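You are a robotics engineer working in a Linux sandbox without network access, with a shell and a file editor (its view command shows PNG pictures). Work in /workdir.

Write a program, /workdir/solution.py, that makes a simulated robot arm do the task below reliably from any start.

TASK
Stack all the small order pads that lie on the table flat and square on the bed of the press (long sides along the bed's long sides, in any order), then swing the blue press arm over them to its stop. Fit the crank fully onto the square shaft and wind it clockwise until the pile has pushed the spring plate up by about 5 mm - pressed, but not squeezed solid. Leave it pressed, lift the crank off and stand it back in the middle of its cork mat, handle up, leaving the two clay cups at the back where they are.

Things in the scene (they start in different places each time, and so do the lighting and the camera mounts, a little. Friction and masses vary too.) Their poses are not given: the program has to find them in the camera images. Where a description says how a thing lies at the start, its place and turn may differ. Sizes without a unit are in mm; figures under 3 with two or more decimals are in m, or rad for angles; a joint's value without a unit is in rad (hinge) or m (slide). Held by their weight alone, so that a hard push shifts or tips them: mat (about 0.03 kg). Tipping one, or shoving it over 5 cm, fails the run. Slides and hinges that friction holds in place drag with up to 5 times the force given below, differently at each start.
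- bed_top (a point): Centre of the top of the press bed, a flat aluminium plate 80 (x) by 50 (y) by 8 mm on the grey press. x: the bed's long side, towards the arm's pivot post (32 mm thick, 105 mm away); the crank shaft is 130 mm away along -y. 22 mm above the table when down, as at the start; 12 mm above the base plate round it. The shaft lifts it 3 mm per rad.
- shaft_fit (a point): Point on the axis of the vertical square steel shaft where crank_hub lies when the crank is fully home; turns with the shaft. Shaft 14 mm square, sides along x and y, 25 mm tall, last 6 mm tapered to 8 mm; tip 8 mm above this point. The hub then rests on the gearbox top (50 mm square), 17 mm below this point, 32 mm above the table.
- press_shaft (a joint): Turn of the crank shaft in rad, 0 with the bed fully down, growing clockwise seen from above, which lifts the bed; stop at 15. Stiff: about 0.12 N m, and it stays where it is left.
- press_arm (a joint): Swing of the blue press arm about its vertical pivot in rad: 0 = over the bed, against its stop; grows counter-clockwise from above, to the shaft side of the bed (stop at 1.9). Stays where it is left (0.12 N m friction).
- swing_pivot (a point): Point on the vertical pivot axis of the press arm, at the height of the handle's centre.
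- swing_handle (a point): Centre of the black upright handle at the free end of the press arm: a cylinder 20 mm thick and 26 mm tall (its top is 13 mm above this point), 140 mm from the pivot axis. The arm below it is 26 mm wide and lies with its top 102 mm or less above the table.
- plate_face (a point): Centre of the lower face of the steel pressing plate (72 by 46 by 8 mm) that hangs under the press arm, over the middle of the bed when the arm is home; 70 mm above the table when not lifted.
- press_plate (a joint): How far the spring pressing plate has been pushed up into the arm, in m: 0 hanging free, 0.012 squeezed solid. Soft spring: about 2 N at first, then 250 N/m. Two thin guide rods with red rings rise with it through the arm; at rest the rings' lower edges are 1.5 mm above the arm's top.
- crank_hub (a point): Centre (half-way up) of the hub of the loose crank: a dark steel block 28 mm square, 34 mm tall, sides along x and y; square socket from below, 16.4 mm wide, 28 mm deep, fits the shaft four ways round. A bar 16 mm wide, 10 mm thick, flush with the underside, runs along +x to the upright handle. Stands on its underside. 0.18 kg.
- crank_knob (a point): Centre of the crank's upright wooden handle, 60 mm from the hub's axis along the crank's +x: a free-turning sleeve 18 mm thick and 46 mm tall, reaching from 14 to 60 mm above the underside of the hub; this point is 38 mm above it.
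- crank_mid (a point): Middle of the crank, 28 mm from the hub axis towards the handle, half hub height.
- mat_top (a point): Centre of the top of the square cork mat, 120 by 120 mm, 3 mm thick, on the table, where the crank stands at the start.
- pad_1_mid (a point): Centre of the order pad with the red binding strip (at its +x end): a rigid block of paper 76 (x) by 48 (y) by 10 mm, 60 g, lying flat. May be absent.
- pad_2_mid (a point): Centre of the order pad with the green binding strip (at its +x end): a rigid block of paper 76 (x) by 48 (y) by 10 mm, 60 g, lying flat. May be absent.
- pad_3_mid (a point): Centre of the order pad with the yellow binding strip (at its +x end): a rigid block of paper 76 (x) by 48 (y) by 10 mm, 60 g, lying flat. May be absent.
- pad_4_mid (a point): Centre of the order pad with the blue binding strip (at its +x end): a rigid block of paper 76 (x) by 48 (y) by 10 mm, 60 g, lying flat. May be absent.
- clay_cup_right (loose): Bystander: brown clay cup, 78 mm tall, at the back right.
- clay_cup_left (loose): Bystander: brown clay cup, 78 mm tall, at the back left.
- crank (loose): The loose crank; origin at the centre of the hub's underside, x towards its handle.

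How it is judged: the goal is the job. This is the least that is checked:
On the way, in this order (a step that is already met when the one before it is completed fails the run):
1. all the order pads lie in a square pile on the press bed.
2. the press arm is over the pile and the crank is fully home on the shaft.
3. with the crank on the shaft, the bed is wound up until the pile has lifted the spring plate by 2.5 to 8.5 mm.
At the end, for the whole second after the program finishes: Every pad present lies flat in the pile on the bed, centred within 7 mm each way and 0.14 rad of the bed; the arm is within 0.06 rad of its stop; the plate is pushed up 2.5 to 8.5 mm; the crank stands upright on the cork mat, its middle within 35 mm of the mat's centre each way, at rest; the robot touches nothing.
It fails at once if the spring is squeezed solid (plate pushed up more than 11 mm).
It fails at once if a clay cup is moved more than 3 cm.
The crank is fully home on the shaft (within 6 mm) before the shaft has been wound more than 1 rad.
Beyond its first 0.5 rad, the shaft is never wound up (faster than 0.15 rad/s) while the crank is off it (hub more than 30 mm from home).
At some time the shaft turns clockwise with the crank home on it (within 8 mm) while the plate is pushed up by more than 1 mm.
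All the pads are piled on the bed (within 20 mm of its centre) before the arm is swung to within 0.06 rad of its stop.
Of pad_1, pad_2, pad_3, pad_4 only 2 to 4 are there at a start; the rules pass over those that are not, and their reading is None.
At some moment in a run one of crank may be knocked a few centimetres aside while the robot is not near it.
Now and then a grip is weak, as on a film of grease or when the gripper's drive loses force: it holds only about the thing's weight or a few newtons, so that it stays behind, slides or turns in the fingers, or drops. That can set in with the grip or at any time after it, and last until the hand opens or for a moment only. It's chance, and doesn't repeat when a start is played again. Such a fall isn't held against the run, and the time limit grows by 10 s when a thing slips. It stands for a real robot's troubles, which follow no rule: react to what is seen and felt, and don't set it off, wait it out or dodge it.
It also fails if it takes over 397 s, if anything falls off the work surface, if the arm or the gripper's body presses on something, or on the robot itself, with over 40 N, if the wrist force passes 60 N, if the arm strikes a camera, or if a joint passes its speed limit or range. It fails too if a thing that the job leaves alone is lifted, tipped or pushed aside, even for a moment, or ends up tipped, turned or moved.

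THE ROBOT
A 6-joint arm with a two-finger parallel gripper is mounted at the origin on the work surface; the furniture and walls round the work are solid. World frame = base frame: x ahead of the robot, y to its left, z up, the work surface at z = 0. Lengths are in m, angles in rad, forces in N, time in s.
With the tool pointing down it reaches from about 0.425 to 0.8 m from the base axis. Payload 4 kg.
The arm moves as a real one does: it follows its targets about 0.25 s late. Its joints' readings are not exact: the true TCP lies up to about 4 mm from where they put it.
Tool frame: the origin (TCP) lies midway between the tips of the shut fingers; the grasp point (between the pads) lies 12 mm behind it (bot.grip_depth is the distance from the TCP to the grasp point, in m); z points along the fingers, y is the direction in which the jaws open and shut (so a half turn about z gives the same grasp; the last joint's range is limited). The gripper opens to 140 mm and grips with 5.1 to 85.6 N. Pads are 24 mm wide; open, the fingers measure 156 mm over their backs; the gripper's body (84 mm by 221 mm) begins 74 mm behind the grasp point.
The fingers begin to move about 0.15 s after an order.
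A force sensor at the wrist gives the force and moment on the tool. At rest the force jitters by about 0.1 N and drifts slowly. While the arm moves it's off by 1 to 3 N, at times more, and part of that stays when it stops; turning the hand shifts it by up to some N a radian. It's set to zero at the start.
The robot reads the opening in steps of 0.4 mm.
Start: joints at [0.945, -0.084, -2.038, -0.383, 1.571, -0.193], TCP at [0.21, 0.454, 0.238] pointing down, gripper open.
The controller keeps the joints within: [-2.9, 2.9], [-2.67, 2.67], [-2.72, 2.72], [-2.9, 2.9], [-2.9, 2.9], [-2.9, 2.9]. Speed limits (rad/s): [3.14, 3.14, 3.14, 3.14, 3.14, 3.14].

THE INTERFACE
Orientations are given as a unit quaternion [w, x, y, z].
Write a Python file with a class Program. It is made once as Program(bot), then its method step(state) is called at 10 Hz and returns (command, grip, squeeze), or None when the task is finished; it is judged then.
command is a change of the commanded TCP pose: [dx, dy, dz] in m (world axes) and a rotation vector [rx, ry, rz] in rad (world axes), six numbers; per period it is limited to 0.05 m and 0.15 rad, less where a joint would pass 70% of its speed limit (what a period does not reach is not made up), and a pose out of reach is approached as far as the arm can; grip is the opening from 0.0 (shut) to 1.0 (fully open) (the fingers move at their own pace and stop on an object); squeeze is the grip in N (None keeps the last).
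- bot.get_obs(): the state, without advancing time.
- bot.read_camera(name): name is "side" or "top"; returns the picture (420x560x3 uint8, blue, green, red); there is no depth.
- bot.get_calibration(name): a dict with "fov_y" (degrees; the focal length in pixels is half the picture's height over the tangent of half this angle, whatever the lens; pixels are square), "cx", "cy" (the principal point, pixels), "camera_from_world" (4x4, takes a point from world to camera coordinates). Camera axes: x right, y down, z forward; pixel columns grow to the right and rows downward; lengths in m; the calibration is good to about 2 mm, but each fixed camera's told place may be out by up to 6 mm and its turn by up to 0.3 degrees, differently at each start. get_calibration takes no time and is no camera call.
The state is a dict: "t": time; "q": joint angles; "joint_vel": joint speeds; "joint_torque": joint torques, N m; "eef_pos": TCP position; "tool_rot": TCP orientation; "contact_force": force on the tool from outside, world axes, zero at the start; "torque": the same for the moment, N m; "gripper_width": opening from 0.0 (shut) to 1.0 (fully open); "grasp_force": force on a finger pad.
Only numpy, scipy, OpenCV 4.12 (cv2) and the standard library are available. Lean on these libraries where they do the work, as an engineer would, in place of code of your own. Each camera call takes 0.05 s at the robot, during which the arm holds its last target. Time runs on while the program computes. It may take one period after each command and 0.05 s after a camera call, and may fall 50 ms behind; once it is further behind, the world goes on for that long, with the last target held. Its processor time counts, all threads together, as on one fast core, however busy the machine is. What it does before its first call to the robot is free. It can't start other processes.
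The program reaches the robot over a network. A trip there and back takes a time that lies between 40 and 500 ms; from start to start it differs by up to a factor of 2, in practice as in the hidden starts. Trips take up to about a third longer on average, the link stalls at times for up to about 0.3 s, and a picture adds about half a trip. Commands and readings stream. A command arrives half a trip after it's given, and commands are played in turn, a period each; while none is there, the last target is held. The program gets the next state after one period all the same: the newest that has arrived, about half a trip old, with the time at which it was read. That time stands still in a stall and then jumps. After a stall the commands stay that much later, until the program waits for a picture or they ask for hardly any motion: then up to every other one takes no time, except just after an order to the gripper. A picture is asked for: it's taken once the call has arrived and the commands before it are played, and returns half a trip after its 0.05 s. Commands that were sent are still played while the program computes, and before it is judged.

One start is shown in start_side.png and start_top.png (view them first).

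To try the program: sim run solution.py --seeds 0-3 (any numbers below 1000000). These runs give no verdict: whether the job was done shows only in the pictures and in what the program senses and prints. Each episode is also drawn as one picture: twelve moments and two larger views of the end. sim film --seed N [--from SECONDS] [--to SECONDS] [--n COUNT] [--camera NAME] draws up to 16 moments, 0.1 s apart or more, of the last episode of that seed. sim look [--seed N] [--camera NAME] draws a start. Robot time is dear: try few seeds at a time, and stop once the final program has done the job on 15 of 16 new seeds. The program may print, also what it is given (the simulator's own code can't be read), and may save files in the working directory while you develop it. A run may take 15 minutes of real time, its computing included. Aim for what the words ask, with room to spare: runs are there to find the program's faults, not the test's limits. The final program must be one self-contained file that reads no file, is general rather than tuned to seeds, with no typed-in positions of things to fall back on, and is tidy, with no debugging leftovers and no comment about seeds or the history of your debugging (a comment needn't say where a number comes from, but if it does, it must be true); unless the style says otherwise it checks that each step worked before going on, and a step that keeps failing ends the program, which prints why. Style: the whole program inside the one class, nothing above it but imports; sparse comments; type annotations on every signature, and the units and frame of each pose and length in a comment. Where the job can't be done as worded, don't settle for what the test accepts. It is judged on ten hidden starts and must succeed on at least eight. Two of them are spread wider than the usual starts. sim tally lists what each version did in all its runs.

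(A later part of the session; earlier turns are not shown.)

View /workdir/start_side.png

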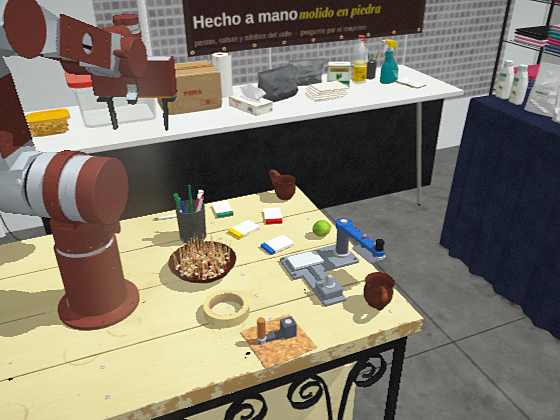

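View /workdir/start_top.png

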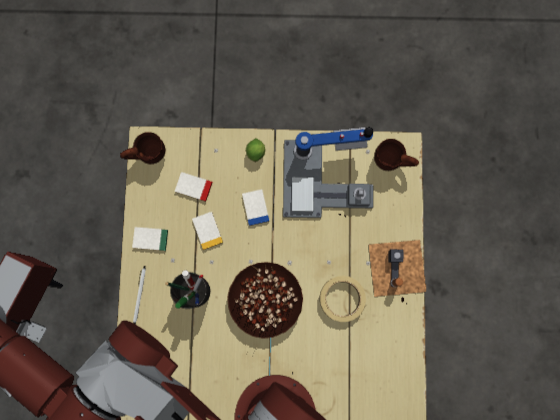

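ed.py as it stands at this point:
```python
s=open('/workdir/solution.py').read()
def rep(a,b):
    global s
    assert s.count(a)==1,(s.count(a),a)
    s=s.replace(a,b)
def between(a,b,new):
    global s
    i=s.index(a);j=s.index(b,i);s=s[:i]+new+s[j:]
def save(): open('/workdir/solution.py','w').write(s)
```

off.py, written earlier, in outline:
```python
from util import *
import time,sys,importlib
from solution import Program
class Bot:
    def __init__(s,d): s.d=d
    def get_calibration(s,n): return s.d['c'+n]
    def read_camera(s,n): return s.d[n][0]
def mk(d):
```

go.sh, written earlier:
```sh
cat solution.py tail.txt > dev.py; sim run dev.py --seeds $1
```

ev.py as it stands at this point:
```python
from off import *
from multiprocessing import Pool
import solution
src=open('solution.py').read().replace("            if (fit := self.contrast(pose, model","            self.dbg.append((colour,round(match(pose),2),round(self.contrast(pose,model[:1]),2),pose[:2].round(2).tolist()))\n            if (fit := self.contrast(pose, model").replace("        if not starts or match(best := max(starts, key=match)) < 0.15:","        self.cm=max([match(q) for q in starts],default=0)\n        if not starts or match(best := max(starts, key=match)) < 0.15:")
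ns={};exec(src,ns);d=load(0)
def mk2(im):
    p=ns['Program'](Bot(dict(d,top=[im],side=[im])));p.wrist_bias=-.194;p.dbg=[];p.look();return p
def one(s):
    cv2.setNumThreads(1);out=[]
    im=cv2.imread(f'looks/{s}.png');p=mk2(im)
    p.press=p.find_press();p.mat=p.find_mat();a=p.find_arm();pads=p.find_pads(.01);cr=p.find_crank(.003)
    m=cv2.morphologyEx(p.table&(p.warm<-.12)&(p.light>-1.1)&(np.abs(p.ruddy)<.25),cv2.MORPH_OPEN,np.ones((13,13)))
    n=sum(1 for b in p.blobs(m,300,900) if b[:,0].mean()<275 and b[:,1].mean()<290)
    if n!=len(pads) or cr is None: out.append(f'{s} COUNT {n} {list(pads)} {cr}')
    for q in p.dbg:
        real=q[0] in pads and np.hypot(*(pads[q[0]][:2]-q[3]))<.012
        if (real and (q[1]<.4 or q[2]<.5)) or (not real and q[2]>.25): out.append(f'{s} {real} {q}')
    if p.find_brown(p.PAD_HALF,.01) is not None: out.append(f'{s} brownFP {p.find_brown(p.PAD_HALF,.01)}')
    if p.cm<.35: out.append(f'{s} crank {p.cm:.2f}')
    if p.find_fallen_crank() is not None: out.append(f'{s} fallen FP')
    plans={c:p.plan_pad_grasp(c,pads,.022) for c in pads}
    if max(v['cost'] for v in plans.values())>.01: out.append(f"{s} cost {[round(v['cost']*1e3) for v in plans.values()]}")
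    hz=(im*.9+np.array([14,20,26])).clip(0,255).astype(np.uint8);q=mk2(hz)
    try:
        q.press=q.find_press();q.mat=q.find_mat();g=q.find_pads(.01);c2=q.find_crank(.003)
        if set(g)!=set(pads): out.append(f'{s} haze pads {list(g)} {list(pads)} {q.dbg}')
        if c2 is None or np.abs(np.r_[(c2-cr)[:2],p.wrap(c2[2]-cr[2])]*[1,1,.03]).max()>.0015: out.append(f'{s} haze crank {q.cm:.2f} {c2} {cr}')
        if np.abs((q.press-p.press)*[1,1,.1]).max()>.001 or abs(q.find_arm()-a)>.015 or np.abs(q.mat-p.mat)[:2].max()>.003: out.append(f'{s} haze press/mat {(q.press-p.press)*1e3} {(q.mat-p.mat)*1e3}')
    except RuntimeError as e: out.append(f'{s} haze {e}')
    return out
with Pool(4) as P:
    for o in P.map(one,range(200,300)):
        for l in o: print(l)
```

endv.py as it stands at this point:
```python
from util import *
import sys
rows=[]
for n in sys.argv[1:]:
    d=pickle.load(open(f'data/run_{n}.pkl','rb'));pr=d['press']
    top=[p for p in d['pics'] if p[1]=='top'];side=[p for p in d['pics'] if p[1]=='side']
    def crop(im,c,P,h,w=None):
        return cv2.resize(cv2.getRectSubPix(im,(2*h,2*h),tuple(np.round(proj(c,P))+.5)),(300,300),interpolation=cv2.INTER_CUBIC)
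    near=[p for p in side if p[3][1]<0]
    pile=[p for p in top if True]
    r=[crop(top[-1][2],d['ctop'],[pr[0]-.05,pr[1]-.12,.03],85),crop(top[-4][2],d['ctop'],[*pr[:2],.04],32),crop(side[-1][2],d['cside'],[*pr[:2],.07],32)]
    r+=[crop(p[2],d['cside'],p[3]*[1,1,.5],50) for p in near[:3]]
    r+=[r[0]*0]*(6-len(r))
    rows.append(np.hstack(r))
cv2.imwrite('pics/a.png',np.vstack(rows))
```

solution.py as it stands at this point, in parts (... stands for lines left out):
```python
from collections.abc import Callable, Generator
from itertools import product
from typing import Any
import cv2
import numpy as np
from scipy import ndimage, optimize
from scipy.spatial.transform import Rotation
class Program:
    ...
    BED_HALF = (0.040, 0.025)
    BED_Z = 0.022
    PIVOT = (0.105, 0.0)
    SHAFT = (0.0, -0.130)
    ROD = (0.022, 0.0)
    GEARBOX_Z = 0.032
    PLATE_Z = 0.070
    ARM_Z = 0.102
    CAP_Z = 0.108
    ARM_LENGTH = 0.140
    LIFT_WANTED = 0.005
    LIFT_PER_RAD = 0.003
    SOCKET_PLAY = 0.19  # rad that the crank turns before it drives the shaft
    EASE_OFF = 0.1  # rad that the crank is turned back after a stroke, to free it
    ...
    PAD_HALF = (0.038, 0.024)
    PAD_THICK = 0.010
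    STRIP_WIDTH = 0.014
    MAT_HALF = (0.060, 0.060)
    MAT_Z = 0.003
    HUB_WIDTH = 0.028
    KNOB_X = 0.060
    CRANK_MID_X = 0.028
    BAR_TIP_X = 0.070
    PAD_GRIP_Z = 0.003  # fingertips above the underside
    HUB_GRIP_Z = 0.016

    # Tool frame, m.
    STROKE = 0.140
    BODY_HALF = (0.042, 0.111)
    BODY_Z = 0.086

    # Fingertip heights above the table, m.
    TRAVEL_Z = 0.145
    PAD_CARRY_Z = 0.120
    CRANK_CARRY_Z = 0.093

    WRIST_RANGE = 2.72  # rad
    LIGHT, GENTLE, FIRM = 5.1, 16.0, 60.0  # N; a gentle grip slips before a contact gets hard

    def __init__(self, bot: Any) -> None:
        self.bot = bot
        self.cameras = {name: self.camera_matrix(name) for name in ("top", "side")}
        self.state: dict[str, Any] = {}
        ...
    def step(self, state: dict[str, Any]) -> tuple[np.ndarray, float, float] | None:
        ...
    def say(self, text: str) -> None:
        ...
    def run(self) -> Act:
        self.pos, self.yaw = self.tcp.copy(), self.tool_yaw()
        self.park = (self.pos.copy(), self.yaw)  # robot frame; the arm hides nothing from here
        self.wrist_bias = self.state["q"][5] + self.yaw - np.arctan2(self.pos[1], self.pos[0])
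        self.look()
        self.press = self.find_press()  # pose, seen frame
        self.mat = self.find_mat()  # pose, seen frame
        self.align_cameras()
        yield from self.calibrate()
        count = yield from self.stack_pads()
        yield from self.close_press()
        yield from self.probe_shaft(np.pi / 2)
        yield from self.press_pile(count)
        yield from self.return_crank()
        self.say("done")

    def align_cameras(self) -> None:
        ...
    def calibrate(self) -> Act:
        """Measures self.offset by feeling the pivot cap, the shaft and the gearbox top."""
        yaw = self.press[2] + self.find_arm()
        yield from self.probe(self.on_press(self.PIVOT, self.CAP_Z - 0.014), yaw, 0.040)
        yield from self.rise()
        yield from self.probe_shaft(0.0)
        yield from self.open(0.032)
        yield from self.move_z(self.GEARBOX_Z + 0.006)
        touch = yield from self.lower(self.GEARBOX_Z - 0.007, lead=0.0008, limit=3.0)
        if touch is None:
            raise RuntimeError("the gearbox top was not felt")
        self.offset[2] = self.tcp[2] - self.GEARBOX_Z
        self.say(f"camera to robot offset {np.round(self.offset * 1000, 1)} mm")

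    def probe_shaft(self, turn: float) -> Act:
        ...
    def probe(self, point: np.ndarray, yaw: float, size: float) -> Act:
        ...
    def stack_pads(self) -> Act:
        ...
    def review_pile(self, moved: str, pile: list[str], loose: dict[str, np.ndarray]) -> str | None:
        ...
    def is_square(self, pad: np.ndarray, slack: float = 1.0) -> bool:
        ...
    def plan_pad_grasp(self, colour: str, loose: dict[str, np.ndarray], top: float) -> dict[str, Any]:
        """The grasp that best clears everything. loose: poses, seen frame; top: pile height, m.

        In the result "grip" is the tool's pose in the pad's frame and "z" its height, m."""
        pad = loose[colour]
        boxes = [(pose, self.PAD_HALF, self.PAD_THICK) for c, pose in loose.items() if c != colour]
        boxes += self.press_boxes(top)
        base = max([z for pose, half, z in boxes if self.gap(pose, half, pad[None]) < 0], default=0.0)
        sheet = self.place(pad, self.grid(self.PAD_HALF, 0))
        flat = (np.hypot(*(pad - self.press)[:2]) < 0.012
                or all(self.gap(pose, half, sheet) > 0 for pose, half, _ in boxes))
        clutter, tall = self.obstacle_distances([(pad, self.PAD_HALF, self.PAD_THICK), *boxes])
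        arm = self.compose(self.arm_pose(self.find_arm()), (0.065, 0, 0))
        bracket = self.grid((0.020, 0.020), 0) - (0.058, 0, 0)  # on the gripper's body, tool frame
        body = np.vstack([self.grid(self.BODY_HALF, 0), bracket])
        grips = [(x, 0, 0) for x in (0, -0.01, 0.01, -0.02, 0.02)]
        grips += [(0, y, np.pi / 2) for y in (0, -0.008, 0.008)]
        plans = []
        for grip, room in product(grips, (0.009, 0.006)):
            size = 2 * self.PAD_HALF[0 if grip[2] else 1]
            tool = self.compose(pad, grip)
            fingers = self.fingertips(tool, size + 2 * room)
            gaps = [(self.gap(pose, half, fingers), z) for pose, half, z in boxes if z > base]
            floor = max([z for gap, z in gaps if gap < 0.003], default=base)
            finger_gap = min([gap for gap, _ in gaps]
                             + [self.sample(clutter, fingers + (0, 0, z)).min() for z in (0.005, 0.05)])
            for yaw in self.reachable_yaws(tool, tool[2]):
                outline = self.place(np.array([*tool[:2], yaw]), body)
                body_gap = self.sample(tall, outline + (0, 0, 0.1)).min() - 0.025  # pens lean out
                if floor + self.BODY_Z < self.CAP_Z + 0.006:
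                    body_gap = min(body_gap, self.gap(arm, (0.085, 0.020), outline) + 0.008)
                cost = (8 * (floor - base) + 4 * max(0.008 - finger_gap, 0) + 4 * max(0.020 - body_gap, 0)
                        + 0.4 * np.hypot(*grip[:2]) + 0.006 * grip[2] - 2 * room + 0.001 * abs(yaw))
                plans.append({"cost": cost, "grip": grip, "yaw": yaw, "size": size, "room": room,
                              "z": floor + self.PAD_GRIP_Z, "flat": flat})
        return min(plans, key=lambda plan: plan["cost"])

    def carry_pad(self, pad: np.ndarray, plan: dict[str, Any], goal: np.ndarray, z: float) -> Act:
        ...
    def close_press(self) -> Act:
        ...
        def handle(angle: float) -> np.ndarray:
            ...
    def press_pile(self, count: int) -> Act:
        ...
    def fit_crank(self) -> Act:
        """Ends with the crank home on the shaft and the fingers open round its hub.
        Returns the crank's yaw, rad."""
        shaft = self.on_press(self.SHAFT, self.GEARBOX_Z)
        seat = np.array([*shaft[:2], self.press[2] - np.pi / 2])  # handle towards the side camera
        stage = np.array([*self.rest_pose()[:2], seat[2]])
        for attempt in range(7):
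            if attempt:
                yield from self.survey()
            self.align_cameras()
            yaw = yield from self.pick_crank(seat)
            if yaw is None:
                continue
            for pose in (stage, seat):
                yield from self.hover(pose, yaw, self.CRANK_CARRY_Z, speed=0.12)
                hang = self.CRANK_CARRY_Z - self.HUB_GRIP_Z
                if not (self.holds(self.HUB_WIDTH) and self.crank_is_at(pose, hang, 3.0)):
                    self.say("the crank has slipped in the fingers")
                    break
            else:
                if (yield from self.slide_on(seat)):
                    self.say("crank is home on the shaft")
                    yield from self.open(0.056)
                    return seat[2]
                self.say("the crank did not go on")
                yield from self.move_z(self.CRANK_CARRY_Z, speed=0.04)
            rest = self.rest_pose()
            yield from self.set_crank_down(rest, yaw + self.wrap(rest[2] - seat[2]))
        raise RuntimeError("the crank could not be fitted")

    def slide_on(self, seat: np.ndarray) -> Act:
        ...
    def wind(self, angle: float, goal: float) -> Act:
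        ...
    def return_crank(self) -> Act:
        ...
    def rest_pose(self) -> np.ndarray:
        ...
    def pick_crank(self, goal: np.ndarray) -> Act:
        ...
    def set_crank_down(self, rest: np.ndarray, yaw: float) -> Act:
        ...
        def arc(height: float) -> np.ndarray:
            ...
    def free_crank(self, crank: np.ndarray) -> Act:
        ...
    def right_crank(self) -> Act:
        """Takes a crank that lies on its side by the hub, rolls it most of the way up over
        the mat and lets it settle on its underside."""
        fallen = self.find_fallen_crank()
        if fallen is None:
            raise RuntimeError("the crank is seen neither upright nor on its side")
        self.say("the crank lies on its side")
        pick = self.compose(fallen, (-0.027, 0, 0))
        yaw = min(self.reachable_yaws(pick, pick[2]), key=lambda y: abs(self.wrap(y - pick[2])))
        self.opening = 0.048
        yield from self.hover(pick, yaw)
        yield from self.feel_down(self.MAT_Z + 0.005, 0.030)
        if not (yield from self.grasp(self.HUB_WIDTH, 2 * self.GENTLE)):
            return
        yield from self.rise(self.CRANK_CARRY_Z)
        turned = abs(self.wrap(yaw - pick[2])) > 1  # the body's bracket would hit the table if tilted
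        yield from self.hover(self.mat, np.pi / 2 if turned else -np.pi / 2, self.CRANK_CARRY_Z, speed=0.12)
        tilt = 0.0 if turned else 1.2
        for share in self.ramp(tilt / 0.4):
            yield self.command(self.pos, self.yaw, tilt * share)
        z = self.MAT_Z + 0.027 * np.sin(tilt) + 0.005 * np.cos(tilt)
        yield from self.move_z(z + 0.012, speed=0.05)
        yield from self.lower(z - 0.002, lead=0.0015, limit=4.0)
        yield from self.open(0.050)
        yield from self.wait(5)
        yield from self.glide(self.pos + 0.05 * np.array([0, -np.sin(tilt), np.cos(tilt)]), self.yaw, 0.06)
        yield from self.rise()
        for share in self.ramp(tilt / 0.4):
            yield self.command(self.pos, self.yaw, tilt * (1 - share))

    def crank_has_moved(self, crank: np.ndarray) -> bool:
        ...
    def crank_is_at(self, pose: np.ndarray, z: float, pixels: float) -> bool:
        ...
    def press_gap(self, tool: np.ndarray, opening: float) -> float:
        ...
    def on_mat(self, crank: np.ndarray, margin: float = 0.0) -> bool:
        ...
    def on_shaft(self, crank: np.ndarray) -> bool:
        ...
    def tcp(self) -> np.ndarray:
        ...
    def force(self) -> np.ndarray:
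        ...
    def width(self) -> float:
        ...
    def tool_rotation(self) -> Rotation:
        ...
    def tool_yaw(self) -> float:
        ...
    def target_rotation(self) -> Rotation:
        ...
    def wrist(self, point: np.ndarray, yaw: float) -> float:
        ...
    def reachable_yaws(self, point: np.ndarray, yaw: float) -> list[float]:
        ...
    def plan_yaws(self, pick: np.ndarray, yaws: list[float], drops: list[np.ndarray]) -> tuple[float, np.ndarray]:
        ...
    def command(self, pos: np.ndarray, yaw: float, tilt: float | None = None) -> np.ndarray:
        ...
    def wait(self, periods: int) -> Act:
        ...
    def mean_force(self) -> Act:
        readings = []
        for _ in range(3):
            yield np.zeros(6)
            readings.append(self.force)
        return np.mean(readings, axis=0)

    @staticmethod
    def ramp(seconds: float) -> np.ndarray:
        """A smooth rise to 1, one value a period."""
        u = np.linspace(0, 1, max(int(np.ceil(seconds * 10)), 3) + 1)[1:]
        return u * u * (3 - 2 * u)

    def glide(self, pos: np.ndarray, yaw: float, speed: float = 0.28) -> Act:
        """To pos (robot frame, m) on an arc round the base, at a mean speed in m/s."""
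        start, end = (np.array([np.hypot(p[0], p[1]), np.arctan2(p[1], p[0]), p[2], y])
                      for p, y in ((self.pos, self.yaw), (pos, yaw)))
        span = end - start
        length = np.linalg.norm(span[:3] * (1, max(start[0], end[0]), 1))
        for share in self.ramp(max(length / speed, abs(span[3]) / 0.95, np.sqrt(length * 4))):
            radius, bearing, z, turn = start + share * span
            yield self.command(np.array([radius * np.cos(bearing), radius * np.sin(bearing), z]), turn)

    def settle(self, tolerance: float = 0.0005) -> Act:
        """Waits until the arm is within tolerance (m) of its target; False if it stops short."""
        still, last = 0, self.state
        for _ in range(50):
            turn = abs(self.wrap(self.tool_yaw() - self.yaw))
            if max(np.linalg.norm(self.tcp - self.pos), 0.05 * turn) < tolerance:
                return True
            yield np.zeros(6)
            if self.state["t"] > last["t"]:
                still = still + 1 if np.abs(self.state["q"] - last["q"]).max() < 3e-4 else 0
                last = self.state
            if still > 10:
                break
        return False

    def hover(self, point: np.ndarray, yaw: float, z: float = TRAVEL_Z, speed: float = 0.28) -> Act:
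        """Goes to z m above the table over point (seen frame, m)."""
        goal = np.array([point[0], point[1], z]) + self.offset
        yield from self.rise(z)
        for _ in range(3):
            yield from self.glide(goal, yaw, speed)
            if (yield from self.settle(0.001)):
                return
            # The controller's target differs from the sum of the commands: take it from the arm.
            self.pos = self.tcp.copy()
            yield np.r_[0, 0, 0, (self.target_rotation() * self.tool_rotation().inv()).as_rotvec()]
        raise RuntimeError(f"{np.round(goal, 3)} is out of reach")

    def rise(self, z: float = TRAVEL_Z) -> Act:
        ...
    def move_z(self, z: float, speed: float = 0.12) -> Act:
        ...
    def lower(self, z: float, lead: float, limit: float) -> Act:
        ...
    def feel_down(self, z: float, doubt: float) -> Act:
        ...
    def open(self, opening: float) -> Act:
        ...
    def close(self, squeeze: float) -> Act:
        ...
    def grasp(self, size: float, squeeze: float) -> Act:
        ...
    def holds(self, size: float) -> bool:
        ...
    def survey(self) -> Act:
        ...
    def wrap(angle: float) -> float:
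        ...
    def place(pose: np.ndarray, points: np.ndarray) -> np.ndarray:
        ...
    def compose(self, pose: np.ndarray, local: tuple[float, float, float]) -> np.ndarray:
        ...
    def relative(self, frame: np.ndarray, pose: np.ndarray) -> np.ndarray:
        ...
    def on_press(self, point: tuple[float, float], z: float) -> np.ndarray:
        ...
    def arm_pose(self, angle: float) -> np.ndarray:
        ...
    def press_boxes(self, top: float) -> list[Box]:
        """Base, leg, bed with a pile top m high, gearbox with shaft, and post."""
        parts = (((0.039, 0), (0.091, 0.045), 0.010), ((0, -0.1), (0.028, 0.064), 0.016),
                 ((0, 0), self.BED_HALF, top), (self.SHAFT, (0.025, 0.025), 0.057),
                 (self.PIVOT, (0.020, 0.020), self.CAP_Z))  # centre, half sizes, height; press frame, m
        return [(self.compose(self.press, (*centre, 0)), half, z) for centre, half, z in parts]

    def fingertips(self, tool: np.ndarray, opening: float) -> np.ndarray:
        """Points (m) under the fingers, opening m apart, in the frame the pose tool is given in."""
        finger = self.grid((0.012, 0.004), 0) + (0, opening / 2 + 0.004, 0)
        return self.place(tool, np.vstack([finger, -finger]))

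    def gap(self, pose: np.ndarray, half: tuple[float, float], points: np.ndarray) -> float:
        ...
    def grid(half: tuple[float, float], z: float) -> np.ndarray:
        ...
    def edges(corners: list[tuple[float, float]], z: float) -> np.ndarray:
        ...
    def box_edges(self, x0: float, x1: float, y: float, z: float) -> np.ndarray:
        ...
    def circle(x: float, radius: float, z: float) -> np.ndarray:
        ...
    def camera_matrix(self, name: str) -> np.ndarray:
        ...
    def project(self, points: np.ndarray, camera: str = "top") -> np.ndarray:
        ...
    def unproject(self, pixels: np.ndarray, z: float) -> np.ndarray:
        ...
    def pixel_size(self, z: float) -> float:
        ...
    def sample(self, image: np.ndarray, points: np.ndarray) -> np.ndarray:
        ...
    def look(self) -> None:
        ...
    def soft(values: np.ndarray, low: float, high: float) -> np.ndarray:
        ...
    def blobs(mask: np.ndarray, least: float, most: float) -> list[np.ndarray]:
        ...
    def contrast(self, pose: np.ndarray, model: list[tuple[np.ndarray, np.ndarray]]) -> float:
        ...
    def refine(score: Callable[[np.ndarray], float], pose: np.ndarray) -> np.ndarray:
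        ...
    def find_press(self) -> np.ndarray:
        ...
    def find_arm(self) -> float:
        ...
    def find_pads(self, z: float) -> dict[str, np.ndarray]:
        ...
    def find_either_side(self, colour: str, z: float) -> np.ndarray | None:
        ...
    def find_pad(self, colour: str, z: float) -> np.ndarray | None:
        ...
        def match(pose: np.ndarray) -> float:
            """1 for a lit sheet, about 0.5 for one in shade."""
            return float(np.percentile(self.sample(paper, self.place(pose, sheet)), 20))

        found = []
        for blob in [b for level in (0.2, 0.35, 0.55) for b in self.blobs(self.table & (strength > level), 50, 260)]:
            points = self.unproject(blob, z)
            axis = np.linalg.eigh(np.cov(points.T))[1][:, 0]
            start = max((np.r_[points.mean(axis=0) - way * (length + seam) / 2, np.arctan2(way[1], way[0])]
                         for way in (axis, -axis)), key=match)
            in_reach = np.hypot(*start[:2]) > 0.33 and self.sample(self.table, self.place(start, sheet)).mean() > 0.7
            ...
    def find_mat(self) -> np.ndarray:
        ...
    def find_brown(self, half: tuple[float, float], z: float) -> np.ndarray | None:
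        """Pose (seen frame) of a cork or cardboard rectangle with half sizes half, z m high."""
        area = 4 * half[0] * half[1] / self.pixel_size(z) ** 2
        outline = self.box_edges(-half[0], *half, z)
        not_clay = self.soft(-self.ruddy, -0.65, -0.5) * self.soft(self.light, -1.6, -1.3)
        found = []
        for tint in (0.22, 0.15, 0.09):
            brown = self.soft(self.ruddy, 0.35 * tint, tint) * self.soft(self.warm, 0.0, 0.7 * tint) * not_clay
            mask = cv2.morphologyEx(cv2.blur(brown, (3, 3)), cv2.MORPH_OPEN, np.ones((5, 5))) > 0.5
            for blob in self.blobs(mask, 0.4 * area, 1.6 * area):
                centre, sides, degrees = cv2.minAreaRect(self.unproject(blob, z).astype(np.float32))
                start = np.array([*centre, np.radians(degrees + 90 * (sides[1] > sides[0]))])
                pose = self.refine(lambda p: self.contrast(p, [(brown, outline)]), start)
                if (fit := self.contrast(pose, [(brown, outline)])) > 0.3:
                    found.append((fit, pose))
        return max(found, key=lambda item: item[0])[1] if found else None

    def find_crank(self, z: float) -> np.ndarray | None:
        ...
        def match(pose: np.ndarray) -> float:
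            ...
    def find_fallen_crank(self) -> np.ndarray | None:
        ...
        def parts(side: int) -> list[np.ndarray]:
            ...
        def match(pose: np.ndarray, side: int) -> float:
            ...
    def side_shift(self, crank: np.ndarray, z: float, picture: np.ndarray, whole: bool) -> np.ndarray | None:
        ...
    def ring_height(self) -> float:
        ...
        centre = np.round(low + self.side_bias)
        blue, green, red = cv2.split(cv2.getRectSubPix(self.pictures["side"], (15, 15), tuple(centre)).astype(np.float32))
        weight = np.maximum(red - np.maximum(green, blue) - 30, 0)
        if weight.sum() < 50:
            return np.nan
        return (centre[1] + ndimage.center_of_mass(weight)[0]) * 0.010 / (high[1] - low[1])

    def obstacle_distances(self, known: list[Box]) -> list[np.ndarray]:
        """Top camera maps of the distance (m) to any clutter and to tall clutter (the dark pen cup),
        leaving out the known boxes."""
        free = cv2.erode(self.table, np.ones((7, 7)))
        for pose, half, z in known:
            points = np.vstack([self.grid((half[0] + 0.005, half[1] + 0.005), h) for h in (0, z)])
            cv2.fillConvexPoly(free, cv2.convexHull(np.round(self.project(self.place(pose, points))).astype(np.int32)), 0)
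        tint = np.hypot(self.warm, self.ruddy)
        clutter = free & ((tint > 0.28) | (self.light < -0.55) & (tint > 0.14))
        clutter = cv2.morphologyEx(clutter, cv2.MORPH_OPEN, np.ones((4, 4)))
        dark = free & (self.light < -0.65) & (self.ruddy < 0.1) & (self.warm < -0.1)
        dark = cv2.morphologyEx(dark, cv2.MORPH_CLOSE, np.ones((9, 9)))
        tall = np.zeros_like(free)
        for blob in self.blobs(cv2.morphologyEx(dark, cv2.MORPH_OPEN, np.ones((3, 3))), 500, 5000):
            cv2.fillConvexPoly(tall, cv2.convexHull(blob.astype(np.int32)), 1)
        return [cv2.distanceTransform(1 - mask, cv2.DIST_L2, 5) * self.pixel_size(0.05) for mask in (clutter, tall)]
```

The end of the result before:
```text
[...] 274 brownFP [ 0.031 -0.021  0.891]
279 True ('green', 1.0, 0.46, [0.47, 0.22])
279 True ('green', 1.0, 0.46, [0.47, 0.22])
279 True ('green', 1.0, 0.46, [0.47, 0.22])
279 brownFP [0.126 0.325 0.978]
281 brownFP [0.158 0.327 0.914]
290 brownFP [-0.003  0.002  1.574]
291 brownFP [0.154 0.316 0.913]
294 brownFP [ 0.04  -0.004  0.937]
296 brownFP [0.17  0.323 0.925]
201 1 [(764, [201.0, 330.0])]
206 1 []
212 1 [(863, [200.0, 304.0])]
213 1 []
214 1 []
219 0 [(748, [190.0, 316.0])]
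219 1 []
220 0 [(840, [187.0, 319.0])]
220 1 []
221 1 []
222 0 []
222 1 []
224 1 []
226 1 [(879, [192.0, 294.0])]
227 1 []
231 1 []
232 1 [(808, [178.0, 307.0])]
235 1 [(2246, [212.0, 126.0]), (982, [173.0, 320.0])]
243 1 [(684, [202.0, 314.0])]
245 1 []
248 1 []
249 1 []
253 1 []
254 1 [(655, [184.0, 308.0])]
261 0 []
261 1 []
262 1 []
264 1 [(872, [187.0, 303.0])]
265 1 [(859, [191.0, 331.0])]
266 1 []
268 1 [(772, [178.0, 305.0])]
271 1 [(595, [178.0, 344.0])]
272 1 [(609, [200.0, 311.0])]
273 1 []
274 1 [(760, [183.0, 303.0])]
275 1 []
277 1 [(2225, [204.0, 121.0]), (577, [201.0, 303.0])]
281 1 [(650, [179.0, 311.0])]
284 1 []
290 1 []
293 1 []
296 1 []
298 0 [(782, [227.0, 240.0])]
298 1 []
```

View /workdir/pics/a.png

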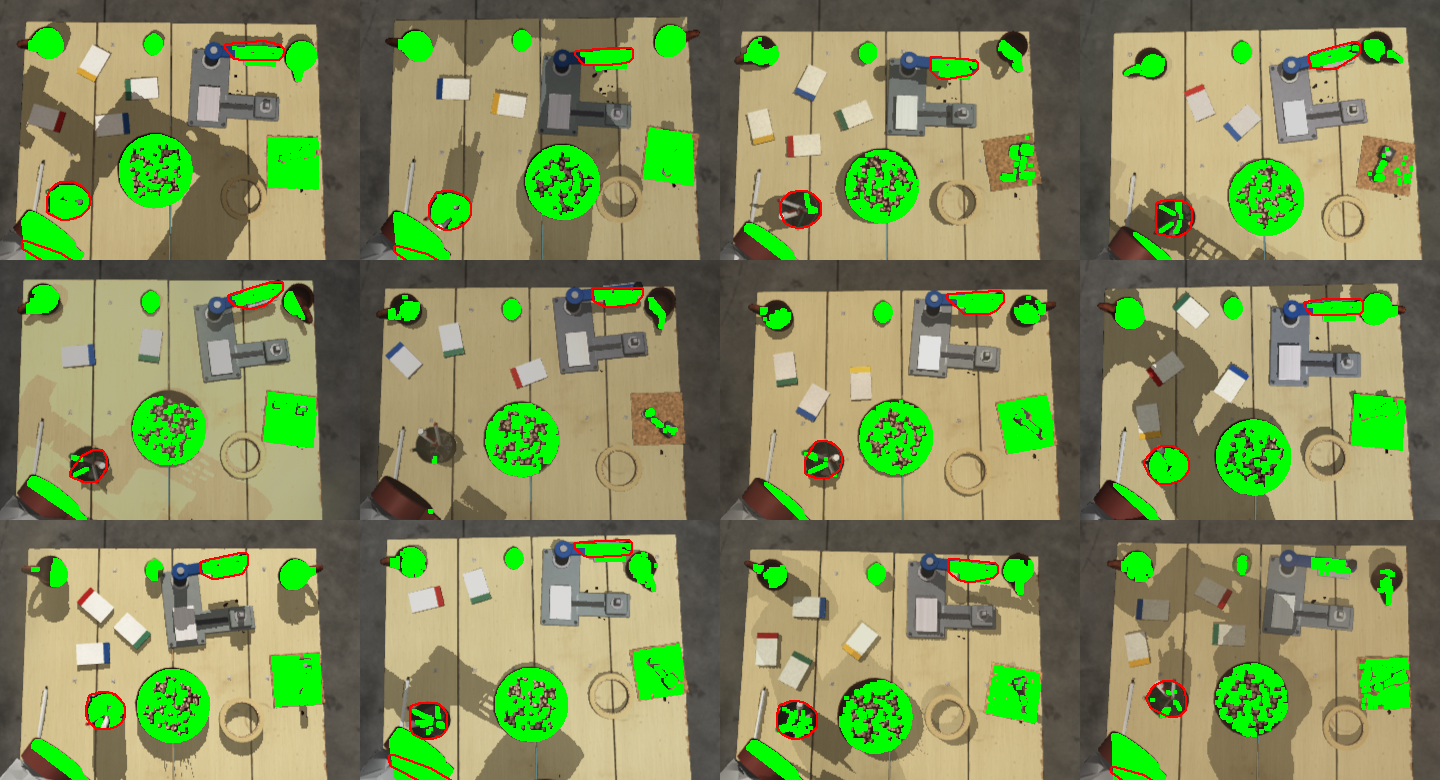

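```bash
cd /workdir; python3 - <<'E'
from ed import *
between("        tint = np.hypot(self.warm","        return [cv2.distanceTransform",'''        tint = np.hypot(self.warm, self.ruddy)
        clutter = free & ((tint > 0.28) | (self.light < -0.55) & (tint > 0.14) | (self.light < -0.7) & (self.ruddy > 0.06))
        clutter = cv2.morphologyEx(clutter, cv2.MORPH_OPEN, np.ones((4, 4)))
        # The pen cup is a disc that is dark and busy all over, and not brown as clay is.
        radius = round(0.040 / self.pixel_size(0.1))
        disc = cv2.getStructuringElement(cv2.MORPH_ELLIPSE, (2 * radius + 1,) * 2).astype(np.float32)
        busy = np.minimum(cv2.morphologyEx(self.light, cv2.MORPH_GRADIENT, np.ones((5, 5))), 0.4)
        dark, ruddy, inside = (cv2.filter2D(m.astype(np.float32), -1, disc / disc.sum())
                               for m in (self.soft(-self.light, 0.2, 1.3) * busy / 0.4, self.ruddy, free))
        score = dark * (ruddy < 0.05) * (inside > 0.9)
        tall = np.zeros_like(free)
        self.tt = score
        for row, column in np.argwhere((score > 0.75 * score.max()) & (score == ndimage.maximum_filter(score, 15))):
            cv2.circle(tall, (int(column), int(row)), radius + 2, 1, -1)
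        clutter |= tall
''')
rep("and to tall clutter (the dark pen cup),","and to tall clutter (the pen cup),")
rep('''                if (fit := self.contrast(pose, [(brown, outline)])) > 0.3:''','''                if np.hypot(*pose[:2]) > self.NEAREST and (fit := self.contrast(pose, [(brown, outline)])) > 0.3:''')
rep("np.hypot(*start[:2]) > 0.33","np.hypot(*start[:2]) > self.NEAREST")
rep("    WRIST_RANGE =","    NEAREST = 0.33  # m from the base axis; the tool cannot work closer in\n    WRIST_RANGE =")
save()
E
python3 - <<'E'
from off import *
from scipy import ndimage
d=load(0);ims=[];M=[]
for s in range(200,300):
  for hz in(0,1):
    im=cv2.imread(f'looks/{s}.png')
    if hz: im=(im*.92+np.array([11,16,21])).clip(0,255).astype(np.uint8)
    p=mk(dict(d,top=[im],side=[im]))
    p.press=p.find_press();pads=p.find_pads(.01)
    cl,tall=p.obstacle_distances([(q,p.PAD_HALF,.01) for q in pads.values()]+p.press_boxes(.022))
    B=[(len(b),b.mean(0).round().tolist()) for b in p.blobs(tall==0,1,1e6)]
    M.append(p.tt.max())
    if len(B)!=1 or not (150<B[0][1][0]<240 and 270<B[0][1][1]<350): print(s,hz,B,p.tt.max())
    if not hz and s in(203,261,224,234,257,281,296,219,206,214,222,298):
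        im[(cl==0)&(tall>0)]=(0,255,0);im[(tall>.002)&(tall<.006)]=(0,0,255);ims.append(im[110:370,100:460])
print(np.percentile(M,[0,5,50,100]))
cv2.imwrite('pics/a.png',np.vstack([np.hstack(ims[i:i+4]) for i in (0,4,8)]))
E
```

View /workdir/pics/a.png

```text
212 0 [(1373, [202.0, 304.0]), (831, [212.0, 409.0])] 0.6602763
212 1 [(1373, [202.0, 304.0]), (1170, [204.0, 408.0])] 0.5239146
222 0 [(1373, [379.0, 154.0]), (1373, [176.0, 295.0])] 0.40750375
222 1 [(1373, [379.0, 154.0]), (1373, [176.0, 295.0])] 0.29269078
231 0 [(1373, [371.0, 156.0]), (1373, [188.0, 333.0])] 0.65406317
231 1 [(1373, [370.0, 156.0]), (1373, [188.0, 333.0])] 0.49678162
253 1 [(1373, [193.0, 306.0]), (831, [190.0, 409.0])] 0.53118664
284 1 [(2282, [370.0, 152.0]), (1373, [189.0, 300.0])] 0.26995936
296 0 [(1373, [188.0, 289.0]), (708, [190.0, 410.0])] 0.5156978
296 1 [(1373, [188.0, 289.0]), (708, [190.0, 410.0])] 0.37815234
298 0 [(1373, [225.0, 241.0]), (831, [171.0, 409.0])] 0.51417863
298 1 [(1373, [225.0, 241.0]), (790, [171.0, 409.0])] 0.39320293
[0.27  0.461 0.719 0.902]
```

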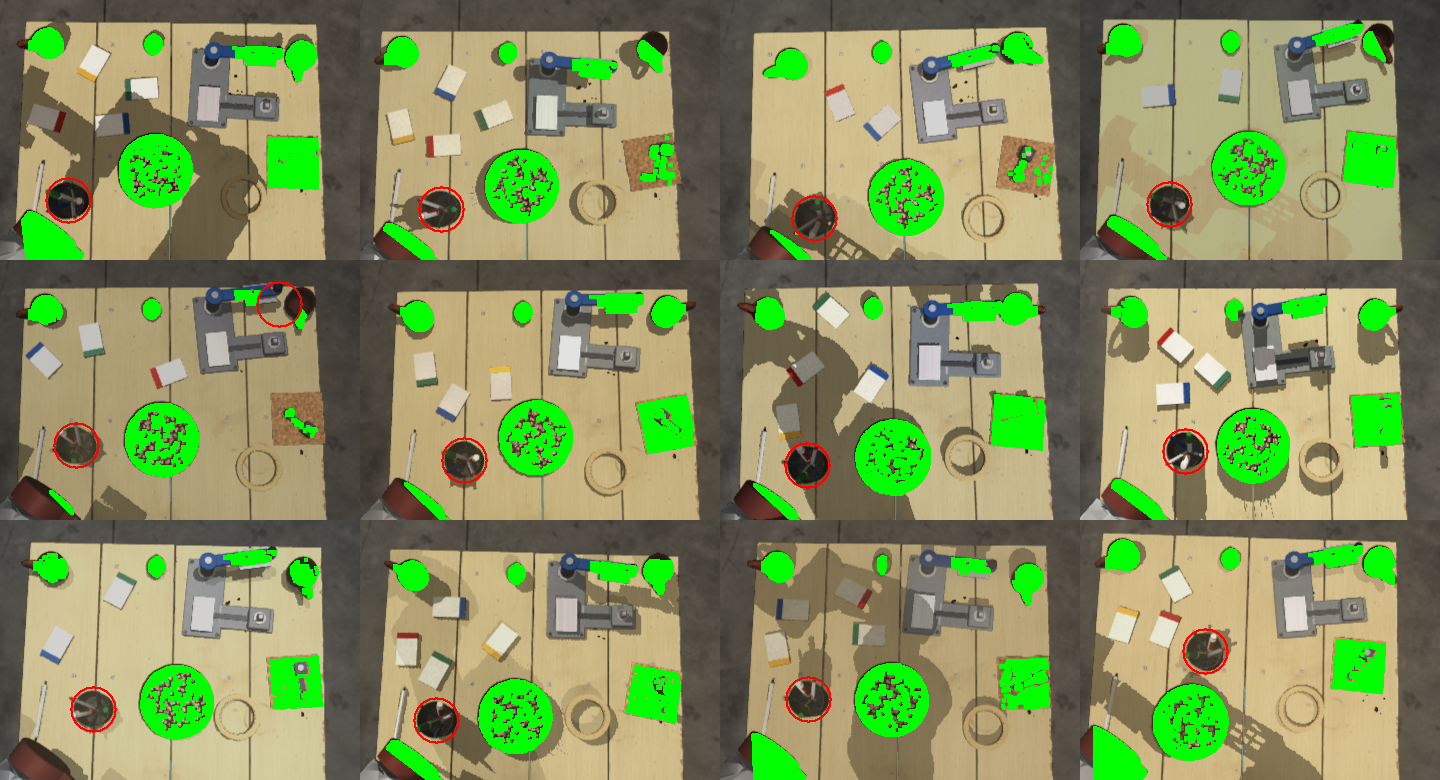

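```bash
cd /workdir; python3 - <<'E'
from ed import *
import ed
ed.s=ed.s[:ed.s.index("    def obstacle_distances")]+'''    def open_table(self, known: list[Box]) -> np.ndarray:
        """Top camera mask of the table less the known boxes."""
        mask = cv2.erode(self.table, np.ones((7, 7)))
        for pose, half, z in known:
            points = np.vstack([self.grid((half[0] + 0.005, half[1] + 0.005), h) for h in (0, z)])
            pixels = np.round(self.project(self.place(pose, points))).astype(np.int32)
            cv2.fillConvexPoly(mask, cv2.convexHull(pixels), 0)
        return mask

    def clutter_distance(self, known: list[Box]) -> np.ndarray:
        """Top camera map of the distance (m) to whatever is neither table, shadow nor a known box."""
        tint = np.hypot(self.warm, self.ruddy)
        odd = (tint > 0.28) | ((self.light < -0.55) & (tint > 0.14)) | ((self.light < -0.7) & (self.ruddy > 0.06))
        clutter = cv2.morphologyEx(self.open_table(known) & odd, cv2.MORPH_OPEN, np.ones((4, 4)))
        return cv2.distanceTransform(1 - clutter, cv2.DIST_L2, 5) * self.pixel_size(0.05)

    def find_pen_cups(self) -> np.ndarray:
        """Centres (x, y; seen frame, m) of discs that are dark, busy all over and not clay brown."""
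        known = [(pose, self.PAD_HALF, self.PAD_THICK) for pose in self.find_pads(self.PAD_THICK).values()]
        known += [*self.press_boxes(self.BED_Z), self.arm_box()]
        size = 2 * round(0.040 / self.pixel_size(0.08)) + 1
        disc = cv2.getStructuringElement(cv2.MORPH_ELLIPSE, (size, size)).astype(np.float32)
        busy = self.soft(cv2.morphologyEx(self.light, cv2.MORPH_GRADIENT, np.ones((5, 5))), 0.0, 0.4)
        dark, ruddy, inside = (cv2.filter2D(m.astype(np.float32), -1, disc / disc.sum()) for m in (
            busy * self.soft(-self.light, 0.2, 1.3), self.ruddy, self.open_table(known)))
        score = dark * (ruddy < 0.05) * (inside > 0.85)
        peaks = np.argwhere((score > max(0.75 * score.max(), 0.2)) & (score == ndimage.maximum_filter(score, 15)))
        return np.array([self.unproject(peak[::-1], 0.08) for peak in peaks]).reshape(-1, 2)
'''
rep("        self.align_cameras()\n        yield from self.calibrate()","        self.pen_cups = self.find_pen_cups()\n        self.align_cameras()\n        yield from self.calibrate()")
rep('''        clutter, tall = self.obstacle_distances([(pad, self.PAD_HALF, self.PAD_THICK), *boxes])
        arm = self.compose(self.arm_pose(self.find_arm()), (0.065, 0, 0))
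''','''        clutter = self.clutter_distance([(pad, self.PAD_HALF, self.PAD_THICK), *boxes])
        arm, arm_half, _ = self.arm_box()
''')
rep('''            finger_gap = min([gap for gap, _ in gaps]
''','''            finger_gap = min([gap for gap, _ in gaps] + [self.pen_gap(fingers)]
''')
rep('''            for yaw in self.reachable_yaws(tool, tool[2]):
''','''            at_bed = self.pen_gap(self.place(self.compose(self.press, grip), self.grid(self.BODY_HALF, 0)))
            for yaw in self.reachable_yaws(tool, tool[2]):
''')
rep("body_gap = self.sample(tall, outline + (0, 0, 0.1)).min() - 0.025  # pens lean out","body_gap = min(self.pen_gap(outline), at_bed)")
rep("self.gap(arm, (0.085, 0.020), outline)","self.gap(arm, arm_half, outline)")
rep('''    def fingertips(''','''    def arm_box(self) -> Box:
        """The press arm as the last look shows it."""
        return self.compose(self.arm_pose(self.find_arm()), (0.065, 0, 0)), (0.085, 0.020), self.CAP_Z

    def pen_gap(self, points: np.ndarray) -> float:
        """Least distance (m) from points (seen frame) to the pens, which lean out of their cup."""
        return min((np.linalg.norm(points[:, :2] - cup, axis=1).min() - 0.068 for cup in self.pen_cups), default=1.0)

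    def fingertips(''')
between("    def glide(","    def settle(",'''    def path(self, pos: np.ndarray, shares: np.ndarray) -> np.ndarray:
        """Points on an arc round the base, shares of the way to pos (robot frame, m)."""
        start, end = (np.array([np.hypot(p[0], p[1]), np.arctan2(p[1], p[0]), p[2]]) for p in (self.pos, pos))
        radius, bearing, z = (start + np.outer(shares, end - start)).T
        return np.c_[radius * np.cos(bearing), radius * np.sin(bearing), z]

    def glide(self, pos: np.ndarray, yaw: float, speed: float = 0.28) -> Act:
        """To pos (robot frame, m) and yaw (rad) at a mean speed of at most speed, m/s."""
        length = np.linalg.norm(np.diff(self.path(pos, np.linspace(0, 1, 10)), axis=0), axis=1).sum()
        shares = self.ramp(max(length / speed, abs(yaw - self.yaw) / 0.95, np.sqrt(length * 4)))
        for point, turn in zip(self.path(pos, shares), self.yaw + shares * (yaw - self.yaw)):
            yield self.command(point, turn)

    def travel(self, pos: np.ndarray, yaw: float, z: float, speed: float = 0.28) -> Act:
        """To pos (robot frame, m), at least z m above the table, and over the pens if they are near."""
        if self.pen_gap(self.path(pos, np.linspace(0, 1, 40)) - self.offset) < 0.050:
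            z = self.OVER_PENS_Z
        yield from self.rise(z)
        if pos[2] < z + self.offset[2] - 0.001:
            yield from self.glide(np.r_[pos[:2], z + self.offset[2]], yaw, speed)
            yield from self.wait(3)
        yield from self.glide(pos, yaw, speed)

''')
rep('''        yield from self.rise(z)
        for _ in range(3):
            yield from self.glide(goal, yaw, speed)
''','''        for _ in range(3):
            yield from self.travel(goal, yaw, z, speed)
''')
rep('''        yield from self.rise()
        yield from self.glide(*self.park)
''','''        yield from self.travel(*self.park, self.TRAVEL_Z)
''')
rep("    TRAVEL_Z = 0.145\n","    OVER_PENS_Z = 0.195\n    TRAVEL_Z = 0.145\n")
save()
E
python3 - <<'E'
from off import *
d=load(0)
for s in range(200,300):
    im=cv2.imread(f'looks/{s}.png');p=mk(dict(d,top=[im],side=[im]))
    p.press=p.find_press();p.pen_cups=c=p.find_pen_cups();pads=p.find_pads(.01)
    cost=[round(p.plan_pad_grasp(k,pads,.022)['cost']*1e3) for k in pads]
    if len(c)!=1 or c[0,0]>.33 or max(cost)>15: print(s,c.tolist() and c.round(2).tolist(),cost)
E
time sh go.sh 298,234,257,296
```

```text
200 [[0.24, 0.25]] [51, -17, -16, -17]
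202 [[0.27, 0.27]] [-7, -17, -17, 66]
206 [[0.23, 0.23]] [51, -17, -18, -18]
212 [[0.27, 0.18], [0.04, 0.16]] [-17, -16, -18, -18]
224 [[0.25, 0.18]] [-18, -18, 47]
225 [[0.27, 0.24]] [-6, -17, -8, 28]
233 [[0.26, 0.23]] [-18, -17, 31, -18]
234 [[0.24, 0.21]] [-17, -17, 129, -17]
240 [[0.31, 0.2]] [-18, -17, -8, 67]
251 [[0.27, 0.19]] [-17, -8, 41, -8]
253 [[0.26, 0.2], [0.03, 0.05]] [-17, -18]
257 [[0.27, 0.18]] [-17, -8, 91]
268 [[0.26, 0.24]] [-18, -18, -17, 36]
270 [[0.24, 0.26]] [164, 41, -17, -18]
281 [[0.25, 0.24]] [-18, 65, -17, -16]
296 [[0.3, 0.21], [0.03, 0.2]] [-17, -13, 5, -16]
298 [[0.4, 0.14], [0.04, 0.24]] [20, -17, -18]
seed 298: ran (205.13 s, 2.17 s of it while the program computed)
  peaks (forces smoothed over 0.04 s; joint_speed as a share of its limit): {'wrist_N': 17.54, 'joint_speed': 0.44}
  printed:
    log 9661
    [ 29.9 s] camera to robot offset [-6.7  1.1 -2.3] mm
    [ 37.1 s] the pad was not gripped
    [ 39.8 s] yellow pad is (4.2, 393.4) mm, -0.37 rad off the bed
    [ 58.2 s] yellow pad is (1.5, 0.4) mm, 0.01 rad off the bed
    [ 76.5 s] green pad is (0.0, 0.2) mm, 0.02 rad off the bed
    [ 97.7 s] red pad is (1.0, -1.0) mm, 0.00 rad off the bed
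    [ 97.7 s] press arm at 1.666 rad
    [114.1 s] press arm at 0.002 rad
    [149.2 s] crank is home on the shaft
    [177.6 s] plate lifted 4.9 mm by the turns, 5.3 mm by its ring
    [202.5 s] crank is [1. 0.] mm off the mat's centre
    [202.5 s] done
seed 234: ran (223.27 s, 1.95 s of it while the program computed)
  peaks (forces smoothed over 0.04 s; joint_speed as a share of its limit): {'wrist_N': 21.06, 'joint_speed': 0.46}
  printed:
    log 7953
    [ 33.3 s] camera to robot offset [-2.4  4.6 -2.2] mm
    [ 51.7 s] blue pad is (1.8, 0.8) mm, 0.02 rad off the bed
    [ 71.8 s] green pad is (-0.2, 1.0) mm, 0.02 rad off the bed
    [ 92.1 s] red pad is (2.1, 0.6) mm, -0.01 rad off the bed
    [111.8 s] yellow pad is (-0.6, -0.5) mm, 0.02 rad off the bed
    [111.8 s] press arm at 1.634 rad
    [128.7 s] press arm at -0.004 rad
    [169.5 s] crank is home on the shaft
    [190.0 s] plate lifted 5.1 mm by the turns, 5.1 mm by its ring
    [220.2 s] crank is [-1.  2.] mm off the mat's centre
    [220.2 s] done
seed 257: ran (202.43 s, 2.19 s of it while the program computed)
  peaks (forces smoothed over 0.04 s; joint_speed as a share of its limit): {'wrist_N': 31.22, 'joint_speed': 0.44}
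  printed:
    log 6935
    [ 29.4 s] camera to robot offset [ 3.1 -0.7 -2.2] mm
    [ 46.6 s] red pad is (-2.5, 0.8) mm, 0.01 rad off the bed
    [ 64.0 s] green pad is (-1.5, 0.4) mm, 0.01 rad off the bed
    [ 82.6 s] blue pad is (-0.5, 1.6) mm, 0.01 rad off the bed
    [ 82.6 s] press arm at 1.654 rad
    [ 98.2 s] press arm at -0.002 rad
    [133.4 s] crank is home on the shaft
    [140.4 s] the hub slipped while winding
    [174.1 s] plate lifted 5.0 mm by the turns, 5.4 mm by its ring
    [199.7 s] crank is [-1.  2.] mm off the mat's centre
    [199.7 s] done
seed 296: ran (227.6 s, 2.41 s of it while the program computed)
  peaks (forces smoothed over 0.04 s; joint_speed as a share of its limit): {'wrist_N': 20.17, 'joint_speed': 0.43}
  printed:
    log 3793
    [ 29.2 s] camera to robot offset [-5.9 -0.9 -2.2] mm
    [ 36.1 s] the pad was not gripped
    [ 39.1 s] red pad is (26.2, 167.0) mm, 1.17 rad off the bed
    [ 46.9 s] the pad was not gripped
    [ 49.9 s] red pad is (25.8, 167.1) mm, 1.18 rad off the bed
    [ 68.4 s] red pad is (-0.8, 0.6) mm, 0.01 rad off the bed
    [ 88.0 s] green pad is (0.7, 0.3) mm, 0.02 rad off the bed
    [106.5 s] blue pad is (-0.8, 0.5) mm, 0.01 rad off the bed
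    [124.5 s] yellow pad is (0.9, 0.3) mm, 0.03 rad off the bed
    [124.5 s] press arm at 1.548 rad
    [140.4 s] press arm at -0.002 rad
    [179.7 s] crank is home on the shaft
    [196.6 s] plate lifted 5.0 mm by the turns, 5.5 mm by its ring
    [224.9 s] crank is [-2.  2.] mm off the mat's centre
    [224.9 s] done
seed 234 drawn, picture: /workdir/pics/film_39_234.png
seed 257 drawn, picture: /workdir/pics/film_39_257.png
seed 296 drawn, picture: /workdir/pics/film_39_296.png
seed 298 drawn, picture: /workdir/pics/film_39_298.png
4 run

real	5m36.741s
user	0m0.036s
sys	0m0.022s
```

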